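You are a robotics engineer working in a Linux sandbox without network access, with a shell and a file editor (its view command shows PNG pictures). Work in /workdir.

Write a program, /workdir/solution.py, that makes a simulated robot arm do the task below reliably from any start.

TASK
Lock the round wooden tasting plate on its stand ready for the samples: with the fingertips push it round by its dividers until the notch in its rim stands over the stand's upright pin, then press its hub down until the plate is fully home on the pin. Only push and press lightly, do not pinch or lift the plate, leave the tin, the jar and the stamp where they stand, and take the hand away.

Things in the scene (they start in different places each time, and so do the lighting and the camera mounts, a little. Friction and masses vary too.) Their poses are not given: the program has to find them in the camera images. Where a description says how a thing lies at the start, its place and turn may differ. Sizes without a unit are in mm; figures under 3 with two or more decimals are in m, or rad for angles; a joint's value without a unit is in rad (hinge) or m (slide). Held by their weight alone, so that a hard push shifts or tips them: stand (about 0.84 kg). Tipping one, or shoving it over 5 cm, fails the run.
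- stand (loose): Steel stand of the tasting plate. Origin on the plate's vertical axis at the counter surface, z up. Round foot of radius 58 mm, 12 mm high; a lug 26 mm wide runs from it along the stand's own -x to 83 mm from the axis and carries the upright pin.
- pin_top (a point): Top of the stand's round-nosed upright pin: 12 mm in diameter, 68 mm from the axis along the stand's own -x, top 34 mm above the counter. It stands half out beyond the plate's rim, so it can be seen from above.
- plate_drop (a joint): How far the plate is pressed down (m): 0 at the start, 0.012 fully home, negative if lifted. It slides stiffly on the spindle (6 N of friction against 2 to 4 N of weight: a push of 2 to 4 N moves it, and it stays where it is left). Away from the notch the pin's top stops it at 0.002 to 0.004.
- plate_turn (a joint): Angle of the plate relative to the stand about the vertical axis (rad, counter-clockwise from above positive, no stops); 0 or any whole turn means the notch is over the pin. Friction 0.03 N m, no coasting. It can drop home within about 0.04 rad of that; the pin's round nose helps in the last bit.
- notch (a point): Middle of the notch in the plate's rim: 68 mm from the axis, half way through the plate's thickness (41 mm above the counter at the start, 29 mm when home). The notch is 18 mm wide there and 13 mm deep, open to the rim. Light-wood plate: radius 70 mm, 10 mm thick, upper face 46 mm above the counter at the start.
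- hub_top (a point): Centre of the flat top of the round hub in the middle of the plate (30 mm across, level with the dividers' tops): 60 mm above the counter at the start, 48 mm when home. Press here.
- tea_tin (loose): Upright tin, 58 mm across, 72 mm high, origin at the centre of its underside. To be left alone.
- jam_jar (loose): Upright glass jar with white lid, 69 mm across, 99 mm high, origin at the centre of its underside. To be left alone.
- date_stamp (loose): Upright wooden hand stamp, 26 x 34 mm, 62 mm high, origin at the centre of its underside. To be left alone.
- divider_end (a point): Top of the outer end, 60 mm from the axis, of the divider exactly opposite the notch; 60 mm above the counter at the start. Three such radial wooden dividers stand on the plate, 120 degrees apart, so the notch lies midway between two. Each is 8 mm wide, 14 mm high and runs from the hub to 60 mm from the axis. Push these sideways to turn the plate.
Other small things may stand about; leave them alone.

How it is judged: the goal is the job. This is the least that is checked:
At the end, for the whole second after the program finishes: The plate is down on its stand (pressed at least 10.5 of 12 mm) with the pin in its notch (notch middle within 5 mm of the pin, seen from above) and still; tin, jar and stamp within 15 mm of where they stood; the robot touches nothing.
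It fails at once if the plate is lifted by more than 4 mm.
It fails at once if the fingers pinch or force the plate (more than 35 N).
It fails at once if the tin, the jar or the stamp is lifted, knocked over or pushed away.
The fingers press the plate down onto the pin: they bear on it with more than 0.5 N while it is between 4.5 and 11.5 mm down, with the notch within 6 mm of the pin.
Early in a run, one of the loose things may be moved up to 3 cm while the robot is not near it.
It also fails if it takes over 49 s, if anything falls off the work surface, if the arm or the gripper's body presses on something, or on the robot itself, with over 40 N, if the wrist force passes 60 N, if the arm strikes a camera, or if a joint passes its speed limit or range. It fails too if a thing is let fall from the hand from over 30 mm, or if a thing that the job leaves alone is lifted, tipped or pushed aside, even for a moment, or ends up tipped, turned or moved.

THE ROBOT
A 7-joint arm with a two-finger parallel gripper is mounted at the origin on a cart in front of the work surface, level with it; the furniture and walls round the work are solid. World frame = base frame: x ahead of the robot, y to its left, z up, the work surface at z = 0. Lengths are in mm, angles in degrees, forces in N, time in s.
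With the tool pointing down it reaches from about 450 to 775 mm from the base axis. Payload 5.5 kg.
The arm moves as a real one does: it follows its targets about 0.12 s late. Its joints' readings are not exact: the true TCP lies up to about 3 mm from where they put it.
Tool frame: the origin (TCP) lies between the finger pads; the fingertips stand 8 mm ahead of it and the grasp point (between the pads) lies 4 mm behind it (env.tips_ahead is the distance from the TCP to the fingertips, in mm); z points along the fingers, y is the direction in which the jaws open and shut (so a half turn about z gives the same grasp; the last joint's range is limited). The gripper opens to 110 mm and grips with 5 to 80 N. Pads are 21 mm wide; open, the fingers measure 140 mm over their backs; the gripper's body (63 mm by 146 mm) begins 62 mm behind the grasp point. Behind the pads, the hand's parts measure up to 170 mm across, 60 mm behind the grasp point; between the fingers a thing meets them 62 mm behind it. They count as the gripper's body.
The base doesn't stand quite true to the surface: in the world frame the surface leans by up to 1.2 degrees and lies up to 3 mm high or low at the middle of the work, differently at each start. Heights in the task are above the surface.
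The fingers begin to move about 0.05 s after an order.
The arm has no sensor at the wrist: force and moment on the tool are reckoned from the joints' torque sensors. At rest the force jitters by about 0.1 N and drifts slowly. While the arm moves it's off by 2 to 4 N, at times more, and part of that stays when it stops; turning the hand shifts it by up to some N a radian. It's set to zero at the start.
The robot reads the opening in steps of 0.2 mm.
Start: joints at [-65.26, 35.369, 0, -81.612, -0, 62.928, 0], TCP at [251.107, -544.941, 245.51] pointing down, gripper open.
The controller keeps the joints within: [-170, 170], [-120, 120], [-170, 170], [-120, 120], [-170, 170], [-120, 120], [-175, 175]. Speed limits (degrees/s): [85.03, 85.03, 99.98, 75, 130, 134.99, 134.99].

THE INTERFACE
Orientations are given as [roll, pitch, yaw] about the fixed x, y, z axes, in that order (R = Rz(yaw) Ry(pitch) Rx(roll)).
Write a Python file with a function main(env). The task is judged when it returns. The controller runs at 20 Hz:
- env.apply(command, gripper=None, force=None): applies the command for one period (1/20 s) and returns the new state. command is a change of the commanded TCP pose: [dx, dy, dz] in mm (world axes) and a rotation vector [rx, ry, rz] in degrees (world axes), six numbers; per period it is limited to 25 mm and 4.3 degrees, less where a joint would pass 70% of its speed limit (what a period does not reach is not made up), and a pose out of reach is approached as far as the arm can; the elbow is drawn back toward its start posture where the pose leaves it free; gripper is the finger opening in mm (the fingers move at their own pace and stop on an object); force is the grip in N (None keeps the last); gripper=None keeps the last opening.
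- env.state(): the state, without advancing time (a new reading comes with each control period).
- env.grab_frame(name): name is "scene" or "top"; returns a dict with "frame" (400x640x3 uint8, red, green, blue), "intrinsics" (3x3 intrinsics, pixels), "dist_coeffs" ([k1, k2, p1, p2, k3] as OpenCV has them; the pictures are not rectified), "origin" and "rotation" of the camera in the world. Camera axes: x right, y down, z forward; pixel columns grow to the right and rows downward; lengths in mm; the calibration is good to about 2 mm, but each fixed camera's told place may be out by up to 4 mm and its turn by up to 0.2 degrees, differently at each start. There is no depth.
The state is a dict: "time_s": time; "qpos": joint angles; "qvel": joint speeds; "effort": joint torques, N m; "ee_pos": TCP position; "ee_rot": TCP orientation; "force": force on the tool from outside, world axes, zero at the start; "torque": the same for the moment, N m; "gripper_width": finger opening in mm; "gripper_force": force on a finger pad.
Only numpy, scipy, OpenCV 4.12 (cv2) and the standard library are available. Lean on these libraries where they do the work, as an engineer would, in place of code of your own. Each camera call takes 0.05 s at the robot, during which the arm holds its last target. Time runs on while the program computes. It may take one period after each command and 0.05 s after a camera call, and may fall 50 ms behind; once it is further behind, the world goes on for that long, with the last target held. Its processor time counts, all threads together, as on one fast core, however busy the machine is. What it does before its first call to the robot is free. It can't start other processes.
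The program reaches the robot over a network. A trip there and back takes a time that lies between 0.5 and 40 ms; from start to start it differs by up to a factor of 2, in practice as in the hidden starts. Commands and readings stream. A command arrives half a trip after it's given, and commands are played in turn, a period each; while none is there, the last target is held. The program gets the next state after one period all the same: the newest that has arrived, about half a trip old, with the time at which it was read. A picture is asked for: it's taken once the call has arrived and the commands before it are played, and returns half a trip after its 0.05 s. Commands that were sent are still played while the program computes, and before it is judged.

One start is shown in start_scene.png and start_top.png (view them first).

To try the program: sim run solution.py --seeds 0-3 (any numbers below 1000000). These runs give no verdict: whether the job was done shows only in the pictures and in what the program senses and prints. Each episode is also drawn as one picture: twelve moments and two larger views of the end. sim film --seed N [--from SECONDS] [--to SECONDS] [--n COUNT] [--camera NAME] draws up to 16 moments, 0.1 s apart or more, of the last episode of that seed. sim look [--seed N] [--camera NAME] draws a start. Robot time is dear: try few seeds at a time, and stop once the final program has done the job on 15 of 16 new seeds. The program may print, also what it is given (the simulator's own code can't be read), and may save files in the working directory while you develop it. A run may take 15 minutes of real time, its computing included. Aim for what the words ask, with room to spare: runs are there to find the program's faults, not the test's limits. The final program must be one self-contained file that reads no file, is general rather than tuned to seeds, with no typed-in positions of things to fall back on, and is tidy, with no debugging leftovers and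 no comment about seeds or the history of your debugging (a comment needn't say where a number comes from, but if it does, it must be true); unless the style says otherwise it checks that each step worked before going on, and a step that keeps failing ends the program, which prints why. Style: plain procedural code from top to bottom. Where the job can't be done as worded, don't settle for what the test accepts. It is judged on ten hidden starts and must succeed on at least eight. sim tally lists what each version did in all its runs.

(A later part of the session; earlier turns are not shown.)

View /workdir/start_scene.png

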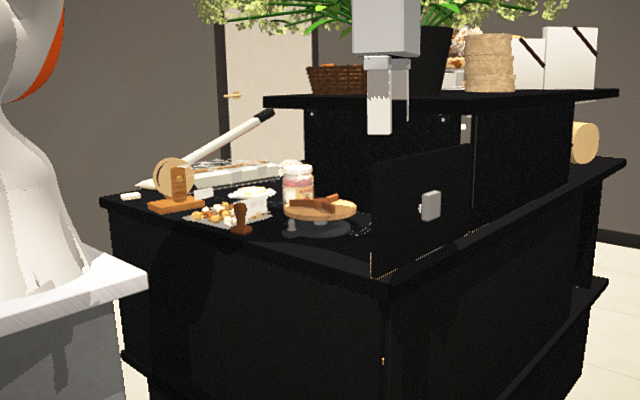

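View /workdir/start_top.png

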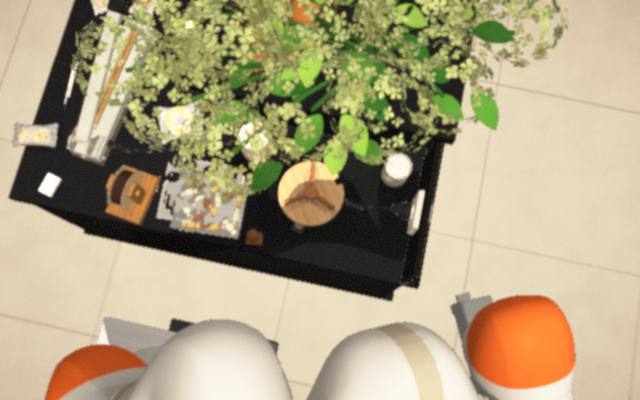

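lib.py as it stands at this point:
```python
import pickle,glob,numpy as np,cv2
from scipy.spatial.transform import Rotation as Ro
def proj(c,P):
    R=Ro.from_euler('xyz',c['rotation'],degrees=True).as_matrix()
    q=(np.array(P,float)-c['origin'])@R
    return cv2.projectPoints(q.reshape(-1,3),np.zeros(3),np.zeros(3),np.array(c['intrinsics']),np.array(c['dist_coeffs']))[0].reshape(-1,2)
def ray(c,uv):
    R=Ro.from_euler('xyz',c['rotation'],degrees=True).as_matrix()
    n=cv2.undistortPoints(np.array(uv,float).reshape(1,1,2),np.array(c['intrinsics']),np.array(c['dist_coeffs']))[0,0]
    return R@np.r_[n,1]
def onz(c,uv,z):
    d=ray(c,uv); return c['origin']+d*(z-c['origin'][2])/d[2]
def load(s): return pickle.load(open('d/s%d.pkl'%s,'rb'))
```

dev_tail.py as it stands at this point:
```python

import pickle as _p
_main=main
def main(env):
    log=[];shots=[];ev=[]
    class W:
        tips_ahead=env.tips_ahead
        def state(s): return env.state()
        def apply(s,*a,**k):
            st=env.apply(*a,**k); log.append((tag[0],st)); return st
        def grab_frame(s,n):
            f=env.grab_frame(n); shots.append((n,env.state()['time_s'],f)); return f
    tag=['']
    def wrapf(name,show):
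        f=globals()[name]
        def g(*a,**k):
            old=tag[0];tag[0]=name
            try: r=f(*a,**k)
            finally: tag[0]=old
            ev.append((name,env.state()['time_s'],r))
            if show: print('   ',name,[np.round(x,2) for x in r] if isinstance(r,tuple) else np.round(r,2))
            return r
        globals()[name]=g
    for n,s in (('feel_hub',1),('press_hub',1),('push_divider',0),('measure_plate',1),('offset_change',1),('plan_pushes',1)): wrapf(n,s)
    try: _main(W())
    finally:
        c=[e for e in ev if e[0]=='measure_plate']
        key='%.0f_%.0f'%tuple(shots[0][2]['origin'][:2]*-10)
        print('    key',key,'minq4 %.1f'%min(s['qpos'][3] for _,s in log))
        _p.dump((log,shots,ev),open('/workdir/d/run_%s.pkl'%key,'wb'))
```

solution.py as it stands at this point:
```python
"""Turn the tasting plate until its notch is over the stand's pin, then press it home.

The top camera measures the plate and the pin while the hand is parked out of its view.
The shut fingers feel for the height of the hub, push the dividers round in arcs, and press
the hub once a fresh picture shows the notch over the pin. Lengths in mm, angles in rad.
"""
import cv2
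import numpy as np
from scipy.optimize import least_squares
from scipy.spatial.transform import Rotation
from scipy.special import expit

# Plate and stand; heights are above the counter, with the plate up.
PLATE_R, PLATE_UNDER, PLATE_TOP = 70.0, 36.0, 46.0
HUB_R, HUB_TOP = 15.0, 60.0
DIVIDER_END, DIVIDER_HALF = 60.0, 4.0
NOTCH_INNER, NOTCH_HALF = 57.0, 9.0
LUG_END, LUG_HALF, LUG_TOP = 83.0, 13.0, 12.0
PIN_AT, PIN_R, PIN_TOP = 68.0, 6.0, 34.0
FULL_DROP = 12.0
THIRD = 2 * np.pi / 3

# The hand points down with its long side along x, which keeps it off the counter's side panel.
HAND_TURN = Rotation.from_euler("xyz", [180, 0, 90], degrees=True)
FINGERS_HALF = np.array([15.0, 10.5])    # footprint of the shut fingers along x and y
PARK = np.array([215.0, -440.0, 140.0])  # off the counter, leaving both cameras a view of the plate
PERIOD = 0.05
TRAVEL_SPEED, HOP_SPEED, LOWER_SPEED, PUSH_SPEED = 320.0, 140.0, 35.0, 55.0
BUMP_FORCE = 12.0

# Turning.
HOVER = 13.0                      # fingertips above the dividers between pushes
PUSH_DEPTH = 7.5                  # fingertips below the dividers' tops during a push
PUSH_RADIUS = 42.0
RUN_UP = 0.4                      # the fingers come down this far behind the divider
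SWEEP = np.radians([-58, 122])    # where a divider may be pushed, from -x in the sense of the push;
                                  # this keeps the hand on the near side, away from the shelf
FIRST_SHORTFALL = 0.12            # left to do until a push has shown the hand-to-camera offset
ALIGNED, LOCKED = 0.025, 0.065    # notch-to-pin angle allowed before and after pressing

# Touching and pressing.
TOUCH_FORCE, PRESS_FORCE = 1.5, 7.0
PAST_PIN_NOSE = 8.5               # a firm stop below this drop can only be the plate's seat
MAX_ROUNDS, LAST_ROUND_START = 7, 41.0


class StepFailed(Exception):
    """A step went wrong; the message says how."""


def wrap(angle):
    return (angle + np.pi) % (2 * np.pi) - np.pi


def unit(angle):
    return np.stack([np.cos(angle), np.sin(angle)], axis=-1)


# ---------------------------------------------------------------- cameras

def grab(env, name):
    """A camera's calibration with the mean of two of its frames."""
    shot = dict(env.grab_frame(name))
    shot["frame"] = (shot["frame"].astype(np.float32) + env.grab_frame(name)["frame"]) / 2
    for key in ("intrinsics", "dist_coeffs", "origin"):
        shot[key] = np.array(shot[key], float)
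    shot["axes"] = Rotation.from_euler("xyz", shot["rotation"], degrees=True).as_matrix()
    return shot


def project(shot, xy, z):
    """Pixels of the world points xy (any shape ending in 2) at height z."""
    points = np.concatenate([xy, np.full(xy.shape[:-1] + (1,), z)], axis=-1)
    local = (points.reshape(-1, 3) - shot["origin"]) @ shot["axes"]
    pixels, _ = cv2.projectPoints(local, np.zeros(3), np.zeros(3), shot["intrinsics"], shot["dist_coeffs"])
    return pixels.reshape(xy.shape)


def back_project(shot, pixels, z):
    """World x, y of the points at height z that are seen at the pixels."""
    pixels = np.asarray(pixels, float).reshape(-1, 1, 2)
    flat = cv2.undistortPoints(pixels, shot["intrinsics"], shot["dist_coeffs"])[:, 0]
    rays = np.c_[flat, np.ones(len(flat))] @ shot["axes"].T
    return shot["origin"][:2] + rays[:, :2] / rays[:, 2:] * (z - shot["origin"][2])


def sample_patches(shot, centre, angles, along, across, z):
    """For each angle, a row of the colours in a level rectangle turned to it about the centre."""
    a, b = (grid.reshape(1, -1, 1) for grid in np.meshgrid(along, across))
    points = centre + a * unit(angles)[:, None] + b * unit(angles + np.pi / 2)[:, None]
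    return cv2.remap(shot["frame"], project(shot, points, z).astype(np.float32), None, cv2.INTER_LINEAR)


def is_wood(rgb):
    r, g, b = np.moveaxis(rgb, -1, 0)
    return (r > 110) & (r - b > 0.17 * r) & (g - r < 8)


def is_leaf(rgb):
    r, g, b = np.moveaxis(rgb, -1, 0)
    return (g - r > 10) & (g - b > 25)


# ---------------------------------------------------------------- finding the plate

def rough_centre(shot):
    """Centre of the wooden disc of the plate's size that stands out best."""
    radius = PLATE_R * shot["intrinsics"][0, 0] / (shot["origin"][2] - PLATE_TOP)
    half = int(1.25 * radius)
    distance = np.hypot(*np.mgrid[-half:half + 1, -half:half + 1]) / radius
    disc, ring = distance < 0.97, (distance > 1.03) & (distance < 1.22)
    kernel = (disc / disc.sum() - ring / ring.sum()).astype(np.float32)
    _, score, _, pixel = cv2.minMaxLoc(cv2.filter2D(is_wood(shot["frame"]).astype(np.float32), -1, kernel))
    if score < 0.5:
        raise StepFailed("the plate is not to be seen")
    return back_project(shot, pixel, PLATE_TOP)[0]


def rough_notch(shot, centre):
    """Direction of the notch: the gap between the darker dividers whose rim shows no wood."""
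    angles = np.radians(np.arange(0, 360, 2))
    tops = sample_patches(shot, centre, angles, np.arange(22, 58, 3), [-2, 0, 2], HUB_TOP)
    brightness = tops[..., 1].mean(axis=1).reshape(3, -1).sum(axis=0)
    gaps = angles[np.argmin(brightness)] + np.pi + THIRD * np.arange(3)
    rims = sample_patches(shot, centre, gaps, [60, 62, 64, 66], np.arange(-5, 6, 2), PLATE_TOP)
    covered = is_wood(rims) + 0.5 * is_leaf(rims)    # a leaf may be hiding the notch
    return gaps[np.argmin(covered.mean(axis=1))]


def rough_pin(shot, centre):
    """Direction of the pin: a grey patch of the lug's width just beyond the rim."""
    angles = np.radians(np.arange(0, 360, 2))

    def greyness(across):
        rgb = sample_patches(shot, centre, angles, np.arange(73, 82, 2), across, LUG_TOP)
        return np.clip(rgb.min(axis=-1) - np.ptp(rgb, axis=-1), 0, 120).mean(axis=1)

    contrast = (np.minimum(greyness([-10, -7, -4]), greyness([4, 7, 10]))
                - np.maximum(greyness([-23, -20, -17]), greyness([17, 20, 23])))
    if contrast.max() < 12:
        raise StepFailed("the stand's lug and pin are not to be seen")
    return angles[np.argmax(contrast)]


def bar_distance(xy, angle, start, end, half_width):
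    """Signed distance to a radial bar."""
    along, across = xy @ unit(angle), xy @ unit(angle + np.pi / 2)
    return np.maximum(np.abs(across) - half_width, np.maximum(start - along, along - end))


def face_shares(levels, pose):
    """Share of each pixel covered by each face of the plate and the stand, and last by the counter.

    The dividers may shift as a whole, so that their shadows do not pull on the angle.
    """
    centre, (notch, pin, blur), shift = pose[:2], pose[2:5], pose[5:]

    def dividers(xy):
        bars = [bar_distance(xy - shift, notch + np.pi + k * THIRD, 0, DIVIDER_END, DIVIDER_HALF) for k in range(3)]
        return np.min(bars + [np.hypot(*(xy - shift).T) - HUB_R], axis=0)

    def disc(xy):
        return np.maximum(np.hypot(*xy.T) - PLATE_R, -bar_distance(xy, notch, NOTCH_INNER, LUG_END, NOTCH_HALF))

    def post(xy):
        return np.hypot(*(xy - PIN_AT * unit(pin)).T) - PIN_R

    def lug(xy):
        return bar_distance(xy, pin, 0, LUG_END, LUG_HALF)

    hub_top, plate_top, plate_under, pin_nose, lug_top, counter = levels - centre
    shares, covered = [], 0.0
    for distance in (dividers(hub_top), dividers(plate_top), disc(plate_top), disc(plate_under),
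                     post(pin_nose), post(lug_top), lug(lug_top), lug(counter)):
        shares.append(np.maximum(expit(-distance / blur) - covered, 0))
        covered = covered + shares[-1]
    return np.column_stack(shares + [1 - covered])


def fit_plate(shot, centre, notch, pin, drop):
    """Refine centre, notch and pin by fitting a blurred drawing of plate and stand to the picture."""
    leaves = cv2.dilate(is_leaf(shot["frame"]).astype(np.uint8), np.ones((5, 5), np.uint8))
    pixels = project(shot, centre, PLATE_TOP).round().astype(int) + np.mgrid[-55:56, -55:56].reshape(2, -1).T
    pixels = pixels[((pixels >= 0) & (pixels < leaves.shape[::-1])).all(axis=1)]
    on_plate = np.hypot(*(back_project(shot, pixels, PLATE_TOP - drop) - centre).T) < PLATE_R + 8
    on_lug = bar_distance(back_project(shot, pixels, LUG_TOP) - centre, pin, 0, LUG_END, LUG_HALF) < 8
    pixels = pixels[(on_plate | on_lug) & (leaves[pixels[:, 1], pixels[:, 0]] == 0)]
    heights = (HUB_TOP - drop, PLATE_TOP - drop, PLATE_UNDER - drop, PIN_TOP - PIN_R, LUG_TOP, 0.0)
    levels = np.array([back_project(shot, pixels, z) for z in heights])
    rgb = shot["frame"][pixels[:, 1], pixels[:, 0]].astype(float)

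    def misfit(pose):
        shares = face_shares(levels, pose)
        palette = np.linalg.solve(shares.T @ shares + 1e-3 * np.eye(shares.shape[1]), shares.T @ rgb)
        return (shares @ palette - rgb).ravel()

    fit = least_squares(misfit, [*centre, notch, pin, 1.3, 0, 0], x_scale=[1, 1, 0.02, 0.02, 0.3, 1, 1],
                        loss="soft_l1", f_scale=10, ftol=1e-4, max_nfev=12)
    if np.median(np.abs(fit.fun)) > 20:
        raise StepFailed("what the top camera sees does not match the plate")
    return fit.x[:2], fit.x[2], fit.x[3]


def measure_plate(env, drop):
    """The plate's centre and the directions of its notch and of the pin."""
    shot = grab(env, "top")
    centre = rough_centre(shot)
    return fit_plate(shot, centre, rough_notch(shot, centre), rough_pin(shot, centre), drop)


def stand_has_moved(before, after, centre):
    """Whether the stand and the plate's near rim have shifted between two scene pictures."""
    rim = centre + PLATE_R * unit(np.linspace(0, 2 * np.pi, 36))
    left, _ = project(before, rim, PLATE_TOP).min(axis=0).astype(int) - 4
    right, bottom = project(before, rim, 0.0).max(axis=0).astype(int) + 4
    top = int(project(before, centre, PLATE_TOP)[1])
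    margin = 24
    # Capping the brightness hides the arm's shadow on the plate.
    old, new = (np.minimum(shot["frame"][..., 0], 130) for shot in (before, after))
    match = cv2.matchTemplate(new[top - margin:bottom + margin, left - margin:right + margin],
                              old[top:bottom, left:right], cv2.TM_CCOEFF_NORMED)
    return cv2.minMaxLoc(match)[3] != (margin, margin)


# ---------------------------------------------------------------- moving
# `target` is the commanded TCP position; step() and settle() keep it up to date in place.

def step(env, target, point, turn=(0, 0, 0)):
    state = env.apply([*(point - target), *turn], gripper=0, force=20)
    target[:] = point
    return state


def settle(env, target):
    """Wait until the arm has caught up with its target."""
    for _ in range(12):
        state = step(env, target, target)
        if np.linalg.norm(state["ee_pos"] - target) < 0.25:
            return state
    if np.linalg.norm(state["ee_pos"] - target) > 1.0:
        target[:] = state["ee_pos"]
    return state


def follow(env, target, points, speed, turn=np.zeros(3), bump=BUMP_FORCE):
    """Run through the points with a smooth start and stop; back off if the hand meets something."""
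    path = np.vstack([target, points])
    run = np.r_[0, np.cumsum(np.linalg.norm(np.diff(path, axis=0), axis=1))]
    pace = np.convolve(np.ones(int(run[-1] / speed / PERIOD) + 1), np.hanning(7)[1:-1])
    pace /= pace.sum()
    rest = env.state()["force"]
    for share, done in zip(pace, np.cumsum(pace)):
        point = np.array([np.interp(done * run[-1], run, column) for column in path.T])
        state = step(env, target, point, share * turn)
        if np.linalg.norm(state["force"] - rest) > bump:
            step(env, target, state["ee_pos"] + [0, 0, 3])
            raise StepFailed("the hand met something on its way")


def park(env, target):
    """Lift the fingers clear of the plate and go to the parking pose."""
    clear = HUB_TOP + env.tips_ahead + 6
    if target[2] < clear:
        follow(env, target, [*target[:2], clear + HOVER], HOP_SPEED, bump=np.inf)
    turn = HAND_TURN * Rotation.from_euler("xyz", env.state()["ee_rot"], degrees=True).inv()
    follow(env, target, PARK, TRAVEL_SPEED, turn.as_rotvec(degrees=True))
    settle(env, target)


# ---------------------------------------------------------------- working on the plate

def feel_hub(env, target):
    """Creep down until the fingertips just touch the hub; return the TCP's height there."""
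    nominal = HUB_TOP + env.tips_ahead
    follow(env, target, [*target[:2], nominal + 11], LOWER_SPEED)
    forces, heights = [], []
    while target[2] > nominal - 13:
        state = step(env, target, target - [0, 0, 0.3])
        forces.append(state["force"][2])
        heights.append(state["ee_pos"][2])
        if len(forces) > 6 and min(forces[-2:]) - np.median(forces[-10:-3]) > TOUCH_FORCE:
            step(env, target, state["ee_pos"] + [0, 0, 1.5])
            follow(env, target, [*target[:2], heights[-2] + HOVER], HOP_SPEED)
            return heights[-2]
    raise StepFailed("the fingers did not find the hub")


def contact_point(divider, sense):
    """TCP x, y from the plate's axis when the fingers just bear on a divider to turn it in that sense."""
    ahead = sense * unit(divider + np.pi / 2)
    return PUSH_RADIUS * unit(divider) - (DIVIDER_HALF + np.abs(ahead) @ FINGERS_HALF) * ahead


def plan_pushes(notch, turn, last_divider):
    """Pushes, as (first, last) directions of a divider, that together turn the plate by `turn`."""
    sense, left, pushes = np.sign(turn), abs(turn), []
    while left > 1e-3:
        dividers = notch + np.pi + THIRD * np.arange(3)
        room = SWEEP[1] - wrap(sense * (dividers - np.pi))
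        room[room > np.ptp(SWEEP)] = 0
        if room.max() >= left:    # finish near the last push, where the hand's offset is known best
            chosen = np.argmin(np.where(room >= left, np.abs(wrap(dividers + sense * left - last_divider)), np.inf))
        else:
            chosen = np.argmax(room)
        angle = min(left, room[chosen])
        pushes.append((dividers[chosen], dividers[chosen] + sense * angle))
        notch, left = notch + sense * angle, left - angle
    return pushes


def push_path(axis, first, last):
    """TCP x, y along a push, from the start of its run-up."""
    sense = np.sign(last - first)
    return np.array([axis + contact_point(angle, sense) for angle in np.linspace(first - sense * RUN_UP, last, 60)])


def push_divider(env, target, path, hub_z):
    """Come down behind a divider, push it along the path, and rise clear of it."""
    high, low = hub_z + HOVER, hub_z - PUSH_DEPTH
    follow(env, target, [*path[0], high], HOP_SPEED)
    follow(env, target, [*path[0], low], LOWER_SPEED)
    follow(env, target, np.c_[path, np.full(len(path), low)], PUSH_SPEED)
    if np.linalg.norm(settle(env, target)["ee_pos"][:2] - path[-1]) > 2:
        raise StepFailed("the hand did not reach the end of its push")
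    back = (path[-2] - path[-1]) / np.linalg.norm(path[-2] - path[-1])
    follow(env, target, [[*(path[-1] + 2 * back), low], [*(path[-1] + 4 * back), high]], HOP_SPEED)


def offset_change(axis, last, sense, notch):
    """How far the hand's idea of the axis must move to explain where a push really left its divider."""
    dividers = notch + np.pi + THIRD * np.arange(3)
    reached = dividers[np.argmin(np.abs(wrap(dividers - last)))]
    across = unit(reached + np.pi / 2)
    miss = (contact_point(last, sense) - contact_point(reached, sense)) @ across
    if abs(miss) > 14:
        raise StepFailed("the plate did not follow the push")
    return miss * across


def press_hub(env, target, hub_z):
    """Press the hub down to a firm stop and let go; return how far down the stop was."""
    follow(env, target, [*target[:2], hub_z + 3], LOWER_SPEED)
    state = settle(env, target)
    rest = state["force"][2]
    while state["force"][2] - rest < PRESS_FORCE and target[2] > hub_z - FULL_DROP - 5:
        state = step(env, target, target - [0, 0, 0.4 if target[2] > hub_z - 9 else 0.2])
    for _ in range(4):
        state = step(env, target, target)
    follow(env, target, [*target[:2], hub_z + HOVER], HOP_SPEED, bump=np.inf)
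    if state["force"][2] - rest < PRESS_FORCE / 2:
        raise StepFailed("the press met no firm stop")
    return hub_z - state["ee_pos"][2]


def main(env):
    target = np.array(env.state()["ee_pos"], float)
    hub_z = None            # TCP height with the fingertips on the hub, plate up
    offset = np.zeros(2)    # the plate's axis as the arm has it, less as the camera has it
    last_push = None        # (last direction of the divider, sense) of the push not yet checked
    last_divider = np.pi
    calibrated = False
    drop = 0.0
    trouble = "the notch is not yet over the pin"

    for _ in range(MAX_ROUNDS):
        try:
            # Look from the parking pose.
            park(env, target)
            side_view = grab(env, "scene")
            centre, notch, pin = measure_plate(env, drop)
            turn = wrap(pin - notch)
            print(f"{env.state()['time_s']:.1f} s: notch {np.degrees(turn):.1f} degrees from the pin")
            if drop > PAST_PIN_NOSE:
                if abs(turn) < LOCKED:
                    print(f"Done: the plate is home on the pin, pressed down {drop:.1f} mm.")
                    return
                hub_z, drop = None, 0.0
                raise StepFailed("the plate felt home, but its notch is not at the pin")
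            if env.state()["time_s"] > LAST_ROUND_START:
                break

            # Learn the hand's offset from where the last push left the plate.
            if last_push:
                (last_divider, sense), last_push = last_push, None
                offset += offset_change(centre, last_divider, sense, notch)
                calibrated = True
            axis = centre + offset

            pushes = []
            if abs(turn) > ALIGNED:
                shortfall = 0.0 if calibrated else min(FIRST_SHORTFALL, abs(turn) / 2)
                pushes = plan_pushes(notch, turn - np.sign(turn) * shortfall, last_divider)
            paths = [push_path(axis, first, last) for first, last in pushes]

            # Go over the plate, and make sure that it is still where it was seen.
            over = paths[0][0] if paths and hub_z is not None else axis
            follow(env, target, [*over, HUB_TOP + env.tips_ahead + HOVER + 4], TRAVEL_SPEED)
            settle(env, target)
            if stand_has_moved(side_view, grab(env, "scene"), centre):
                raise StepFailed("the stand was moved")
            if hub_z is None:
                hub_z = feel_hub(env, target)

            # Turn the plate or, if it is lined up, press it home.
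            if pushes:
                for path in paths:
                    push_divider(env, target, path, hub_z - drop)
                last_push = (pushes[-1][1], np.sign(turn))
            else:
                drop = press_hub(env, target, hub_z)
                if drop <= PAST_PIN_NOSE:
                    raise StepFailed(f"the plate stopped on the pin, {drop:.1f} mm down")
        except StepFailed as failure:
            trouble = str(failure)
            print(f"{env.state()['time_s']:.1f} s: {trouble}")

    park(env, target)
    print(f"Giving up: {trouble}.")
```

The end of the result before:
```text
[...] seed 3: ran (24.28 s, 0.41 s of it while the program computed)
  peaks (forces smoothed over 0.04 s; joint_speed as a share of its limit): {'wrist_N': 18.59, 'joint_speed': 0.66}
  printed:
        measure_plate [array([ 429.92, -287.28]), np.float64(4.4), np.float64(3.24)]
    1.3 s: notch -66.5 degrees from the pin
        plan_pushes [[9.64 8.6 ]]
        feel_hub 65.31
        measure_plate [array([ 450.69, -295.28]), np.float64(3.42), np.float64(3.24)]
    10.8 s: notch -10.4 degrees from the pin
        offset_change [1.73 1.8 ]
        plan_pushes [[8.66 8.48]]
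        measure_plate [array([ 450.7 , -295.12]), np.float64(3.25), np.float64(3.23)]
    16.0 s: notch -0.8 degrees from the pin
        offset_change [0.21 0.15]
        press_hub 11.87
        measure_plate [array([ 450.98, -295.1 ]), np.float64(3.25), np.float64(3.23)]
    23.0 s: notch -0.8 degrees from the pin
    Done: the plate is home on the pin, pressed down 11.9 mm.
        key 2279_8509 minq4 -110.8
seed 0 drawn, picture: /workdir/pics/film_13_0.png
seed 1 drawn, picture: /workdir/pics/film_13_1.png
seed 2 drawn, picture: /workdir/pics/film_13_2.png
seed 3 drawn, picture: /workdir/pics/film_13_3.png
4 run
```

```bash
cd /workdir; cat > pl.py <<'E'
import pickle,sys,numpy as np,cv2
rows=[]
for k in sys.argv[1:]:
    log,sh,ev=pickle.load(open('d/run_%s.pkl'%k,'rb'))
    im=np.full((330,1800,3),255,np.uint8)
    t=np.array([s['time_s'] for _,s in log]);F=np.array([s['force'] for _,s in log]);P=np.array([s['ee_pos'] for _,s in log])
    X=t*60
    for i,(tag,_) in enumerate(log):
        c={'feel_hub':(220,255,255),'push_divider':(230,255,230),'press_hub':(255,230,255)}.get(tag)
        if c: cv2.rectangle(im,(int(X[i]),0),(int(X[i])+3,330),c,-1)
    for f in range(-5,21,5): cv2.line(im,(0,230-f*10),(1800,230-f*10),(200,200,200))
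    for s in range(30): cv2.putText(im,str(s),(s*60,325),0,.4,(0,0,0))
    for j,c in enumerate([(0,0,255),(0,160,0),(255,0,0)]): cv2.polylines(im,[np.c_[X,230-F[:,j]*10].astype(np.int32)],False,c)
    cv2.polylines(im,[np.c_[X,200-(P[:,2]-50)*4].astype(np.int32)],False,(0,0,0))
    rows.append(im)
cv2.imwrite('top.png',np.vstack(rows))
E
python3 pl.py 2276_8615 2080_8406 2326_8642 2279_8509; sim film --seed 3 --from 1.5 --to 9.5 --n 16
```

View /workdir/top.png

```text
picture: /workdir/pics/part_0_3.png
```

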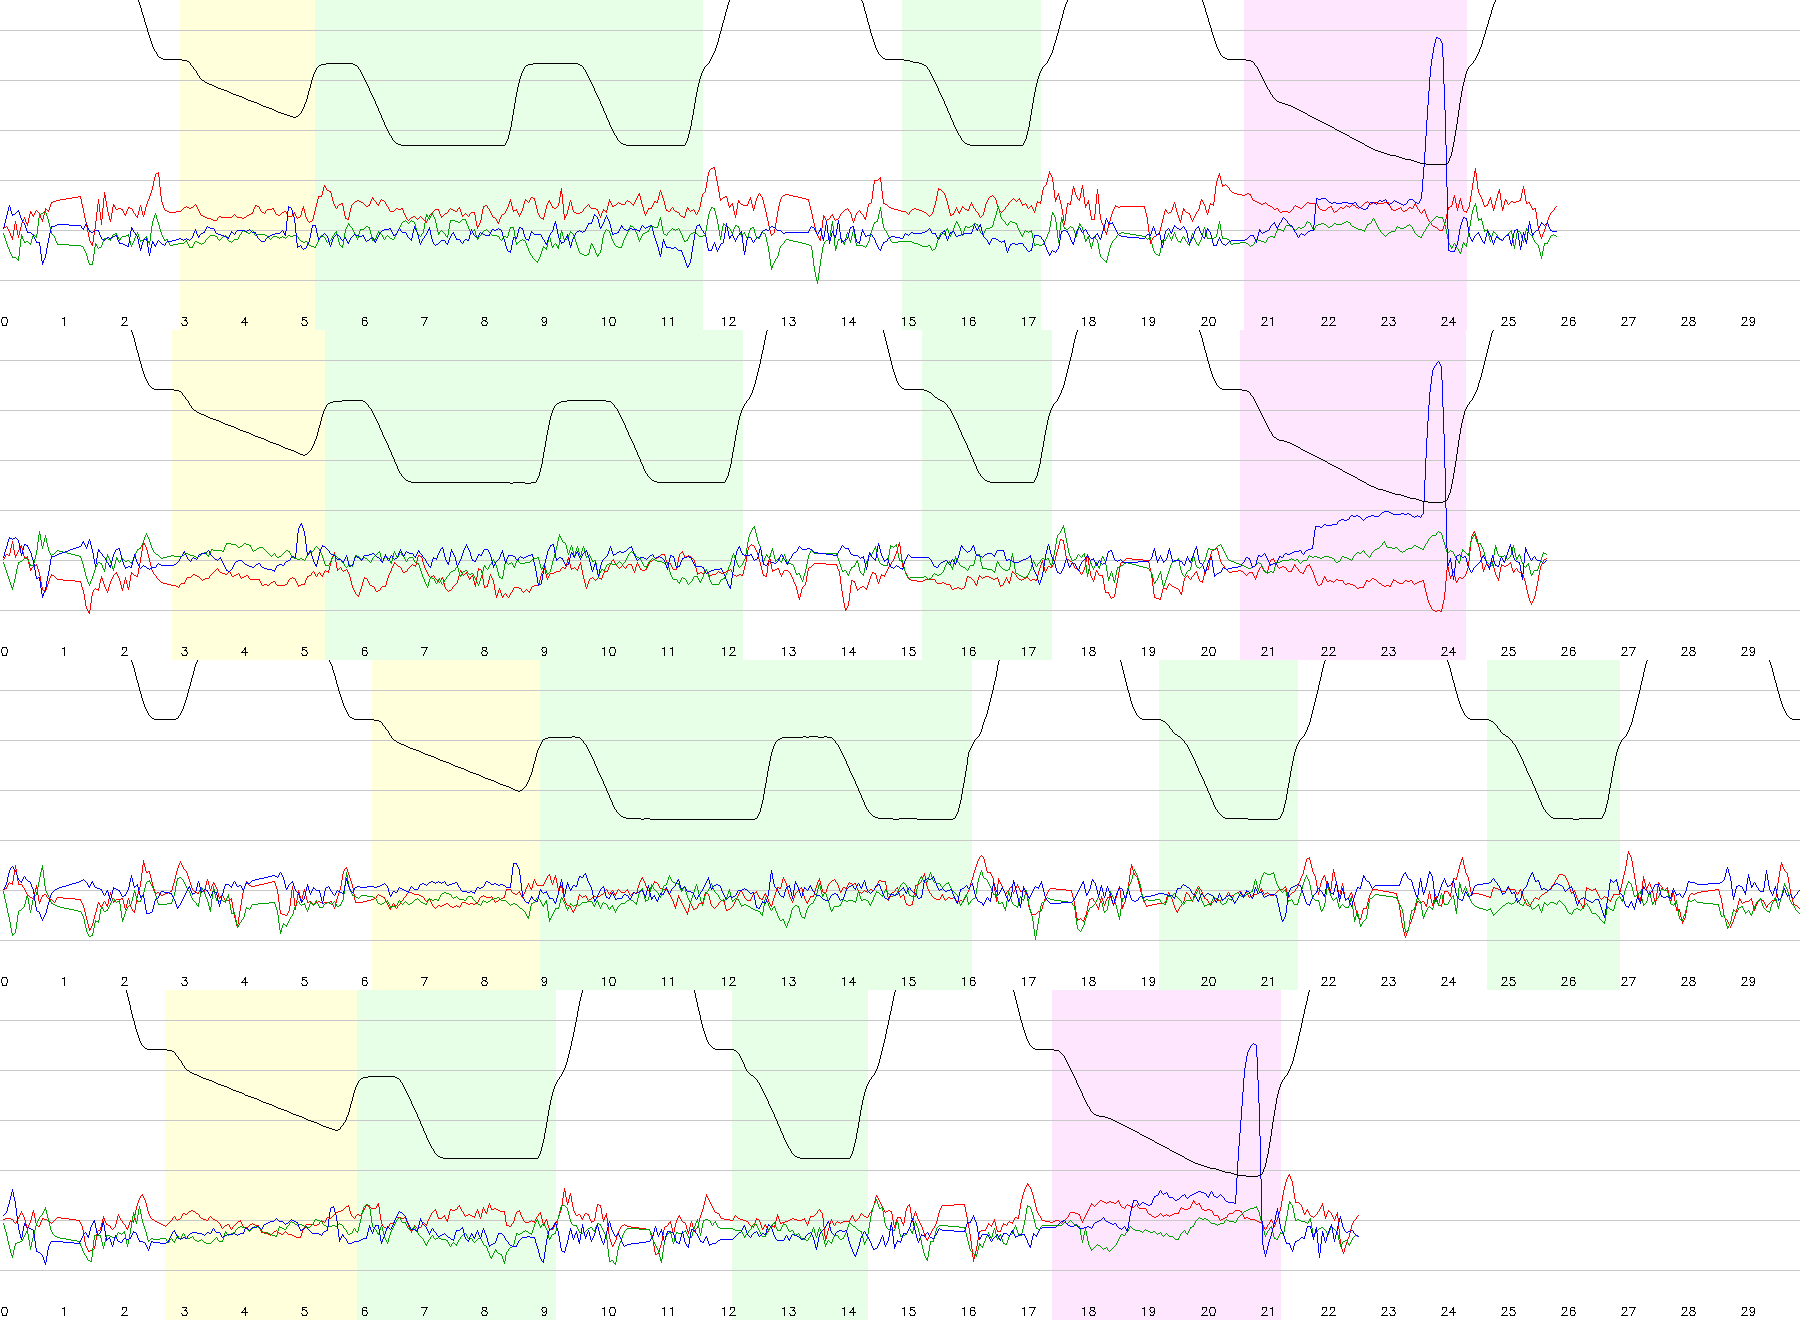

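```bash
cd /workdir; cat > sc.py <<'E'
import pickle,sys,numpy as np,cv2
from lib import *
rows=[]
for k in sys.argv[1:]:
    log,sh,ev=pickle.load(open('d/run_%s.pkl'%k,'rb'))
    c=[e for e in ev if e[0]=='measure_plate'][0][2][0]
    S=[s for s in sh if s[0]=='scene'][::2][:7]
    u,v=proj(S[0][2],[*c,35])[0].astype(int)
    R=[]
    for n,t,f in S:
        im=cv2.resize(f['frame'][v-40:v+40,u-64:u+64,::-1],None,fx=2,fy=2,interpolation=cv2.INTER_CUBIC)
        cv2.putText(im,'%.1f'%t,(3,150),0,.5,(0,255,0)); cv2.line(im,(128,120),(128,160),(0,255,0)); R.append(im)
    R+= [R[0]*0]*(7-len(R))
    rows.append(np.hstack(R))
cv2.imwrite('scene.png',np.vstack(rows))
E
python3 sc.py 2276_8615 2080_8406 2326_8642 2279_8509
```

View /workdir/scene.png

View /workdir/pics/part_0_3.png

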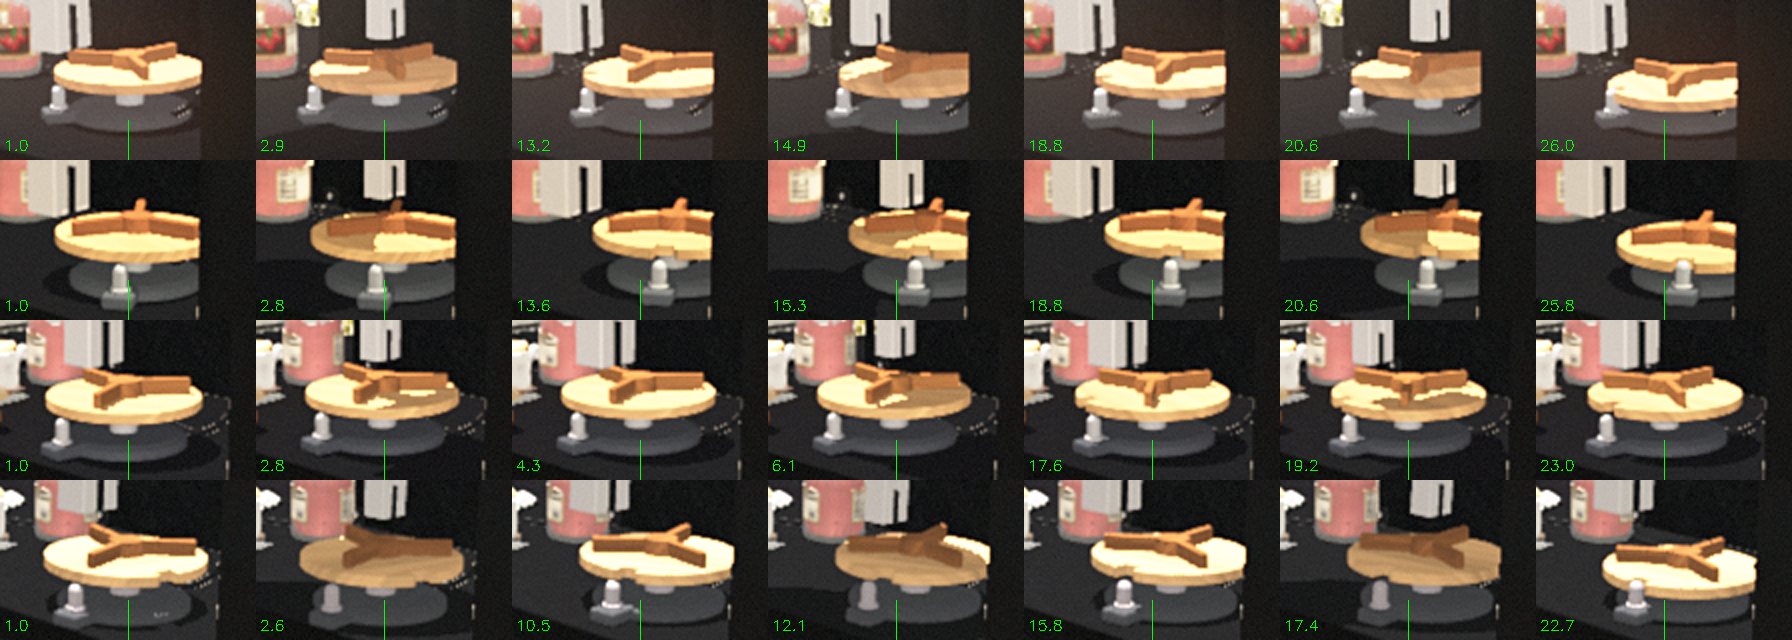

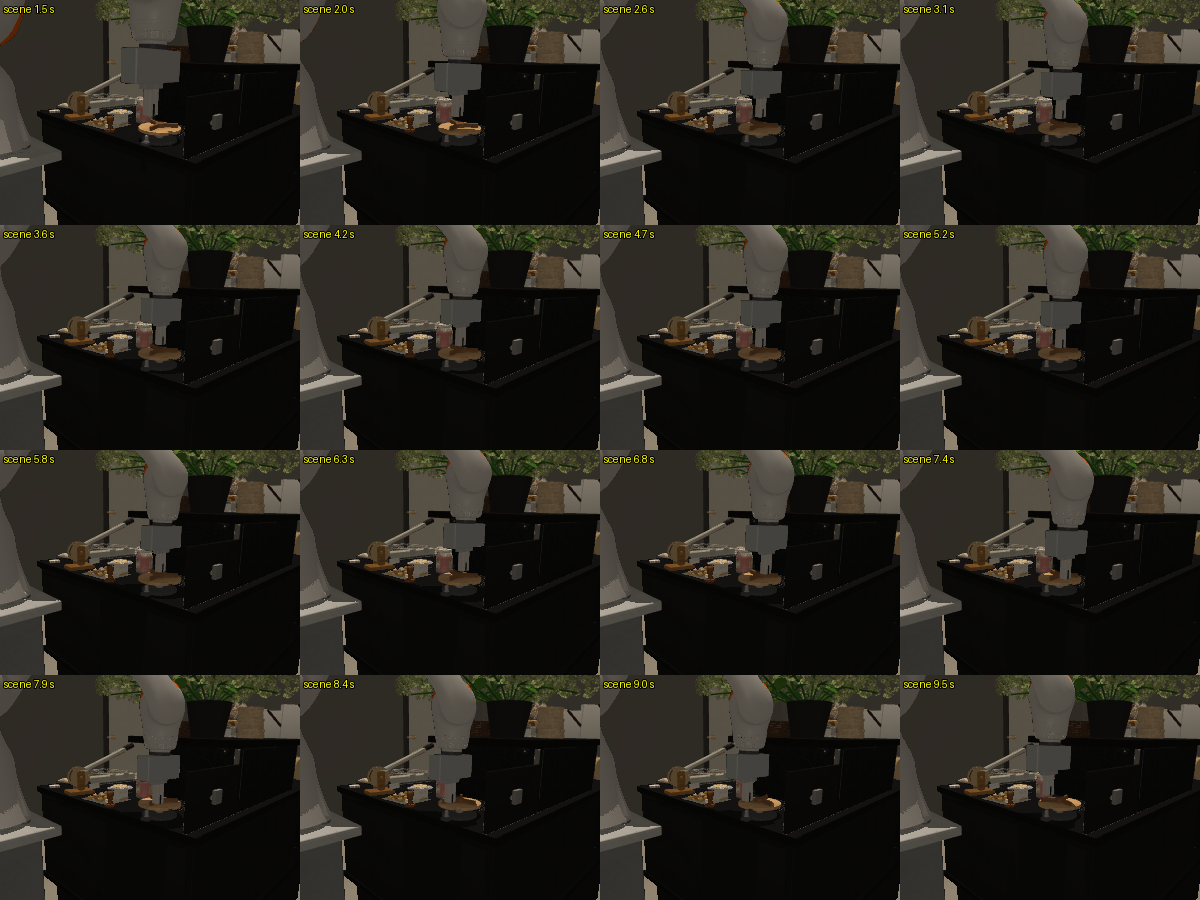

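```bash
cd /workdir; python3 - <<'E'
s=open('solution.py').read()
def rep(a,b):
    global s
    assert s.count(a)==1,a
    s=s.replace(a,b)
rep("np.array([15.0, 10.5])    #","np.array([14.5, 10.0])    #")
rep("[215.0, -440.0, 140.0]","[215.0, -440.0, 160.0]")
rep("320.0, 140.0, 35.0, 55.0","290.0, 140.0, 35.0, 50.0")
rep("PUSH_RADIUS = 42.0\n","PUSH_RADIUS = 52.0                # far out, so that the push is too light to drag the stand\n")
rep("RUN_UP = 0.4 ","RUN_UP = 0.33")
rep("FIRST_SHORTFALL = 0.12 ","FIRST_SHORTFALL = 0.10 ")
rep("""    return PUSH_RADIUS * unit(divider) - (DIVIDER_HALF + np.abs(ahead) @ FINGERS_HALF) * ahead
""","""    outline = FINGERS_HALF * np.clip(1.5 * unit(np.linspace(0, 2 * np.pi, 720)), -1, 1)
    beside = PUSH_RADIUS + outline @ unit(divider) <= DIVIDER_END
    return PUSH_RADIUS * unit(divider) - (DIVIDER_HALF + np.max(outline[beside] @ ahead)) * ahead
""")
rep('''def offset_change(axis, last, sense, notch):
    """How far the hand's idea of the axis must move to explain where a push really left its divider."""
''','''def offset_change(last, sense, notch, shift):
    """The change of the hand's offset that explains where a push really left its divider."""
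    if np.linalg.norm(shift) > MOST_DRAG:    # someone moved the stand after the push
        shift = np.zeros(2)
''')
rep("contact_point(reached, sense)) @","contact_point(reached, sense) - shift) @")
rep("ALIGNED, LOCKED =","MOST_DRAG = 8.0                   # furthest that a push may have dragged the stand\nALIGNED, LOCKED =")
rep("TOUCH_FORCE, PRESS_FORCE = 1.5, 7.0","TOUCH_FORCE, PRESS_FORCE = 1.5, 9.0")
rep("7, 41.0","7, 40.0")
rep("""0.4 if target[2] > hub_z - 9 else 0.2])
    for _ in range(4):
        state = step(env, target, target)
""","""0.45 if target[2] > hub_z - 10.5 else 0.12])
    state = step(env, target, target)
""")
rep("# (last direction of the divider, sense) of the push not yet checked","# divider's last direction, sense and plate centre of the push not yet checked")
rep("""                (last_divider, sense), last_push = last_push, None
                offset += offset_change(centre, last_divider, sense, notch)
""","""                (last_divider, sense, old_centre), last_push = last_push, None
                offset += offset_change(last_divider, sense, notch, centre - old_centre)
""")
rep("np.sign(turn))\n            else","np.sign(turn), centre)\n            else")
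rep("""    park(env, target)
    print(f"Giving up: {trouble}.")""","""    print(f"Giving up: {trouble}.")
    park(env, target)""")
open('solution.py','w').write(s)
t=open('dev_tail.py').read()
t=t.replace("[np.round(x,2) for x in r] if isinstance(r,tuple) else np.round(r,2)","np.round(np.r_[r[0],np.degrees(r[1:])%360],1).tolist() if isinstance(r,tuple) else (np.degrees(r)%360).round().tolist() if isinstance(r,list) else np.round(r,2).tolist()")
open('dev_tail.py','w').write(t)
E
cat solution.py dev_tail.py > dev.py; sim run dev.py --seeds 0,2,4,6
```

```text
seed 0: ran (28.44 s, 0.41 s of it while the program computed)
  peaks (forces smoothed over 0.04 s; joint_speed as a share of its limit): {'wrist_N': 14.4, 'joint_speed': 0.64}
  printed:
        measure_plate [502.8, -253.1, 53.2, 145.3]
    1.3 s: notch 92.2 degrees from the pin
        plan_pushes [[233.0, 302.0], [182.0, 200.0]]
        feel_hub 71.03
        measure_plate [505.3, -270.7, 138.8, 145.7]
    14.3 s: notch 6.8 degrees from the pin
        offset_change [0.18, -0.52]
        plan_pushes [[199.0, 206.0]]
        measure_plate [505.2, -270.9, 146.1, 145.5]
    20.0 s: notch -0.6 degrees from the pin
        offset_change [-0.22, 0.44]
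        press_hub 12.08
        measure_plate [505.4, -270.7, 146.1, 145.7]
    27.1 s: notch -0.5 degrees from the pin
    Done: the plate is home on the pin, pressed down 12.1 mm.
        key 2276_8615 minq4 -108.5
seed 2: ran (33.02 s, 0.47 s of it while the program computed)
  peaks (forces smoothed over 0.04 s; joint_speed as a share of its limit): {'wrist_N': 11.4, 'joint_speed': 0.64}
  printed:
        measure_plate [448.8, -254.2, 18.9, 169.5]
    1.3 s: notch 150.6 degrees from the pin
        plan_pushes [[199.0, 302.0], [182.0, 224.0]]
    3.0 s: the stand was moved
        measure_plate [463.6, -243.9, 18.9, 169.4]
    4.8 s: notch 150.4 degrees from the pin
        plan_pushes [[199.0, 302.0], [182.0, 224.0]]
        feel_hub 67.72
        measure_plate [463.3, -244.5, 163.6, 170.0]
    19.1 s: notch 6.5 degrees from the pin
        offset_change [-0.04, 0.05]
        plan_pushes [[224.0, 230.0]]
        measure_plate [463.2, -244.5, 170.3, 169.7]
    24.7 s: notch -0.6 degrees from the pin
        offset_change [-0.17, 0.14]
        press_hub 11.96
        measure_plate [463.5, -244.4, 170.2, 169.9]
    31.7 s: notch -0.3 degrees from the pin
    Done: the plate is home on the pin, pressed down 12.0 mm.
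        key 2326_8642 minq4 -110.9
seed 4: ran (29.24 s, 0.49 s of it while the program computed)
  peaks (forces smoothed over 0.04 s; joint_speed as a share of its limit): {'wrist_N': 14.5, 'joint_speed': 0.64}
  printed:
        measure_plate [478.0, -254.6, 0.6, 151.1]
    1.3 s: notch 150.5 degrees from the pin
        plan_pushes [[181.0, 302.0], [182.0, 205.0]]
        feel_hub 71.92
        measure_plate [495.7, -263.5, 141.1, 151.3]
    15.1 s: notch 10.2 degrees from the pin
        offset_change [1.18, -3.06]
        plan_pushes [[201.0, 211.0]]
        measure_plate [495.6, -263.6, 150.2, 151.3]
    20.9 s: notch 1.1 degrees from the pin
        offset_change [0.42, -0.73]
        press_hub 12.0
        measure_plate [495.6, -263.6, 150.2, 151.2]
    27.9 s: notch 1.0 degrees from the pin
    Done: the plate is home on the pin, pressed down 12.0 mm.
        key 2127_8370 minq4 -109.5
seed 6: ran (24.67 s, 0.42 s of it while the program computed)
  peaks (forces smoothed over 0.04 s; joint_speed as a share of its limit): {'wrist_N': 13.25, 'joint_speed': 0.64}
  printed:
        measure_plate [459.6, -210.7, 135.3, 179.1]
    1.3 s: notch 43.8 degrees from the pin
        plan_pushes [[195.0, 233.0]]
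        feel_hub 71.6
        measure_plate [482.9, -213.4, 173.8, 178.9]
    10.2 s: notch 5.1 degrees from the pin
        offset_change [-0.3, 0.22]
        plan_pushes [[234.0, 239.0]]
        measure_plate [482.9, -213.4, 178.7, 179.6]
    16.0 s: notch 0.9 degrees from the pin
        offset_change [0.18, -0.11]
        press_hub 12.33
        measure_plate [483.1, -213.3, 178.7, 179.7]
    23.4 s: notch 0.9 degrees from the pin
    Done: the plate is home on the pin, pressed down 12.3 mm.
        key 2064_8335 minq4 -113.2
seed 0 drawn, picture: /workdir/pics/film_17_0.png
seed 2 drawn, picture: /workdir/pics/film_17_2.png
seed 4 drawn, picture: /workdir/pics/film_17_4.png
seed 6 drawn, picture: /workdir/pics/film_17_6.png
4 run
```

View /workdir/pics/film_17_4.png

```bash
cd /workdir; cat > mv.py <<'E'
import pickle,glob,numpy as np,cv2,solution as S
mt=cv2.matchTemplate; last={}
def spy(*a): last['m']=mt(*a); return last['m']
S.cv2.matchTemplate=spy
class E:
    def __init__(s,f): s.f=list(f)
    def grab_frame(s,n): return s.f.pop(0)
for f in sorted(glob.glob('d/run_*.pkl')):
    log,sh,ev=pickle.load(open(f,'rb'))
    G=[(sh[i][0],S.grab(E([sh[i][2],sh[i+1][2]]),'')) for i in range(0,len(sh),2)]
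    M=[e[2] for e in ev if e[0]=='measure_plate']; out=[]
    for k,i in enumerate(range(0,len(G)-2,3)):
        r=S.stand_has_moved(G[i][1],G[i+2][1],M[k][0]); m=last['m'].copy(); z=m[24,24]; m[24,24]=-1
        out.append('%d %.2f/%.2f'%(r,z,m.max()))
    # touch statistic
    F=np.array([s['force'][2] for t,s in log if t=='feel_hub']); Z=np.array([s['ee_pos'][2] for t,s in log if t=='feel_hub'])
    hz=[e[2] for e in ev if e[0]=='feel_hub'][0]; n=int(np.argmin(np.abs(Z[:np.argmin(Z)+1]-hz)))+1
    st=[min(F[j-1:j+1])-np.median(F[max(0,j-9):j-2]) for j in range(12,n+3)]
    print(f[6:-4],out,'noise %.2f at touch %.2f sunk %.1f'%(max(st[:-5]),max(st[-4:]),hz-Z.min()))
E
python3 mv.py
```

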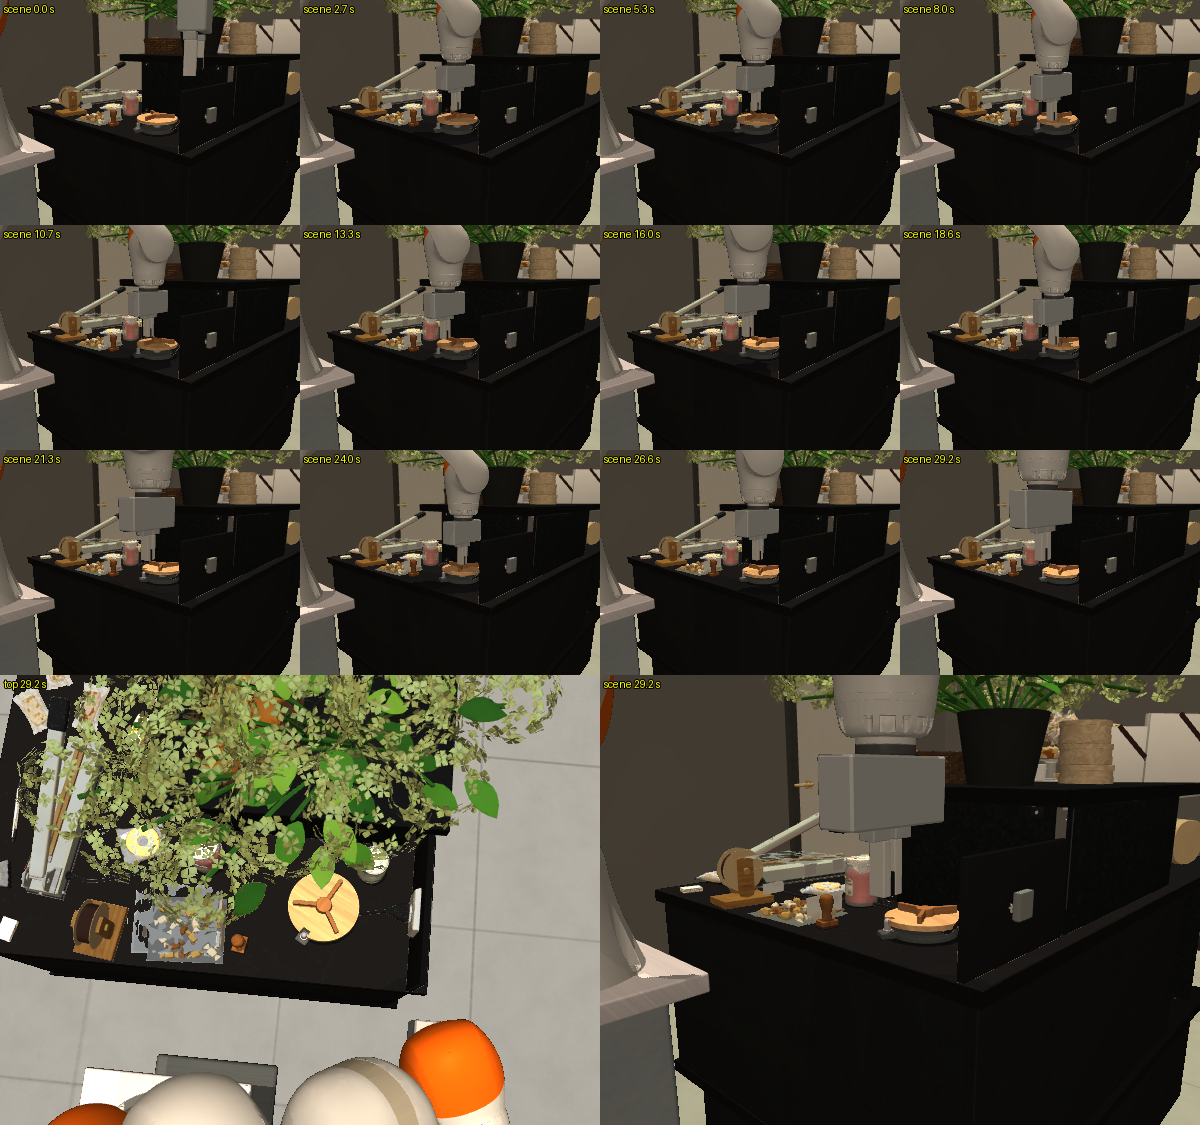

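```text
2064_8335 ['0 0.99/0.97', '0 0.99/0.97', '0 0.99/0.97'] noise 0.48 at touch 3.46 sunk 0.5
2080_8406 ['0 0.99/0.97', '0 1.00/0.97', '0 0.99/0.97'] noise 0.78 at touch 3.61 sunk 0.5
2127_8370 ['0 0.99/0.97', '0 0.99/0.96', '0 0.99/0.97'] noise 0.28 at touch 2.16 sunk 0.6
2276_8615 ['0 0.99/0.96', '0 0.99/0.97', '0 0.99/0.97'] noise 0.32 at touch 2.39 sunk 0.5
2279_8509 ['0 0.97/0.95', '0 0.97/0.95', '0 0.97/0.95'] noise 0.61 at touch 2.44 sunk 0.5
2326_8642 ['1 0.83/0.96', '0 1.00/0.97', '0 1.00/0.97', '0 1.00/0.97'] noise 1.14 at touch 2.12 sunk 0.5
```

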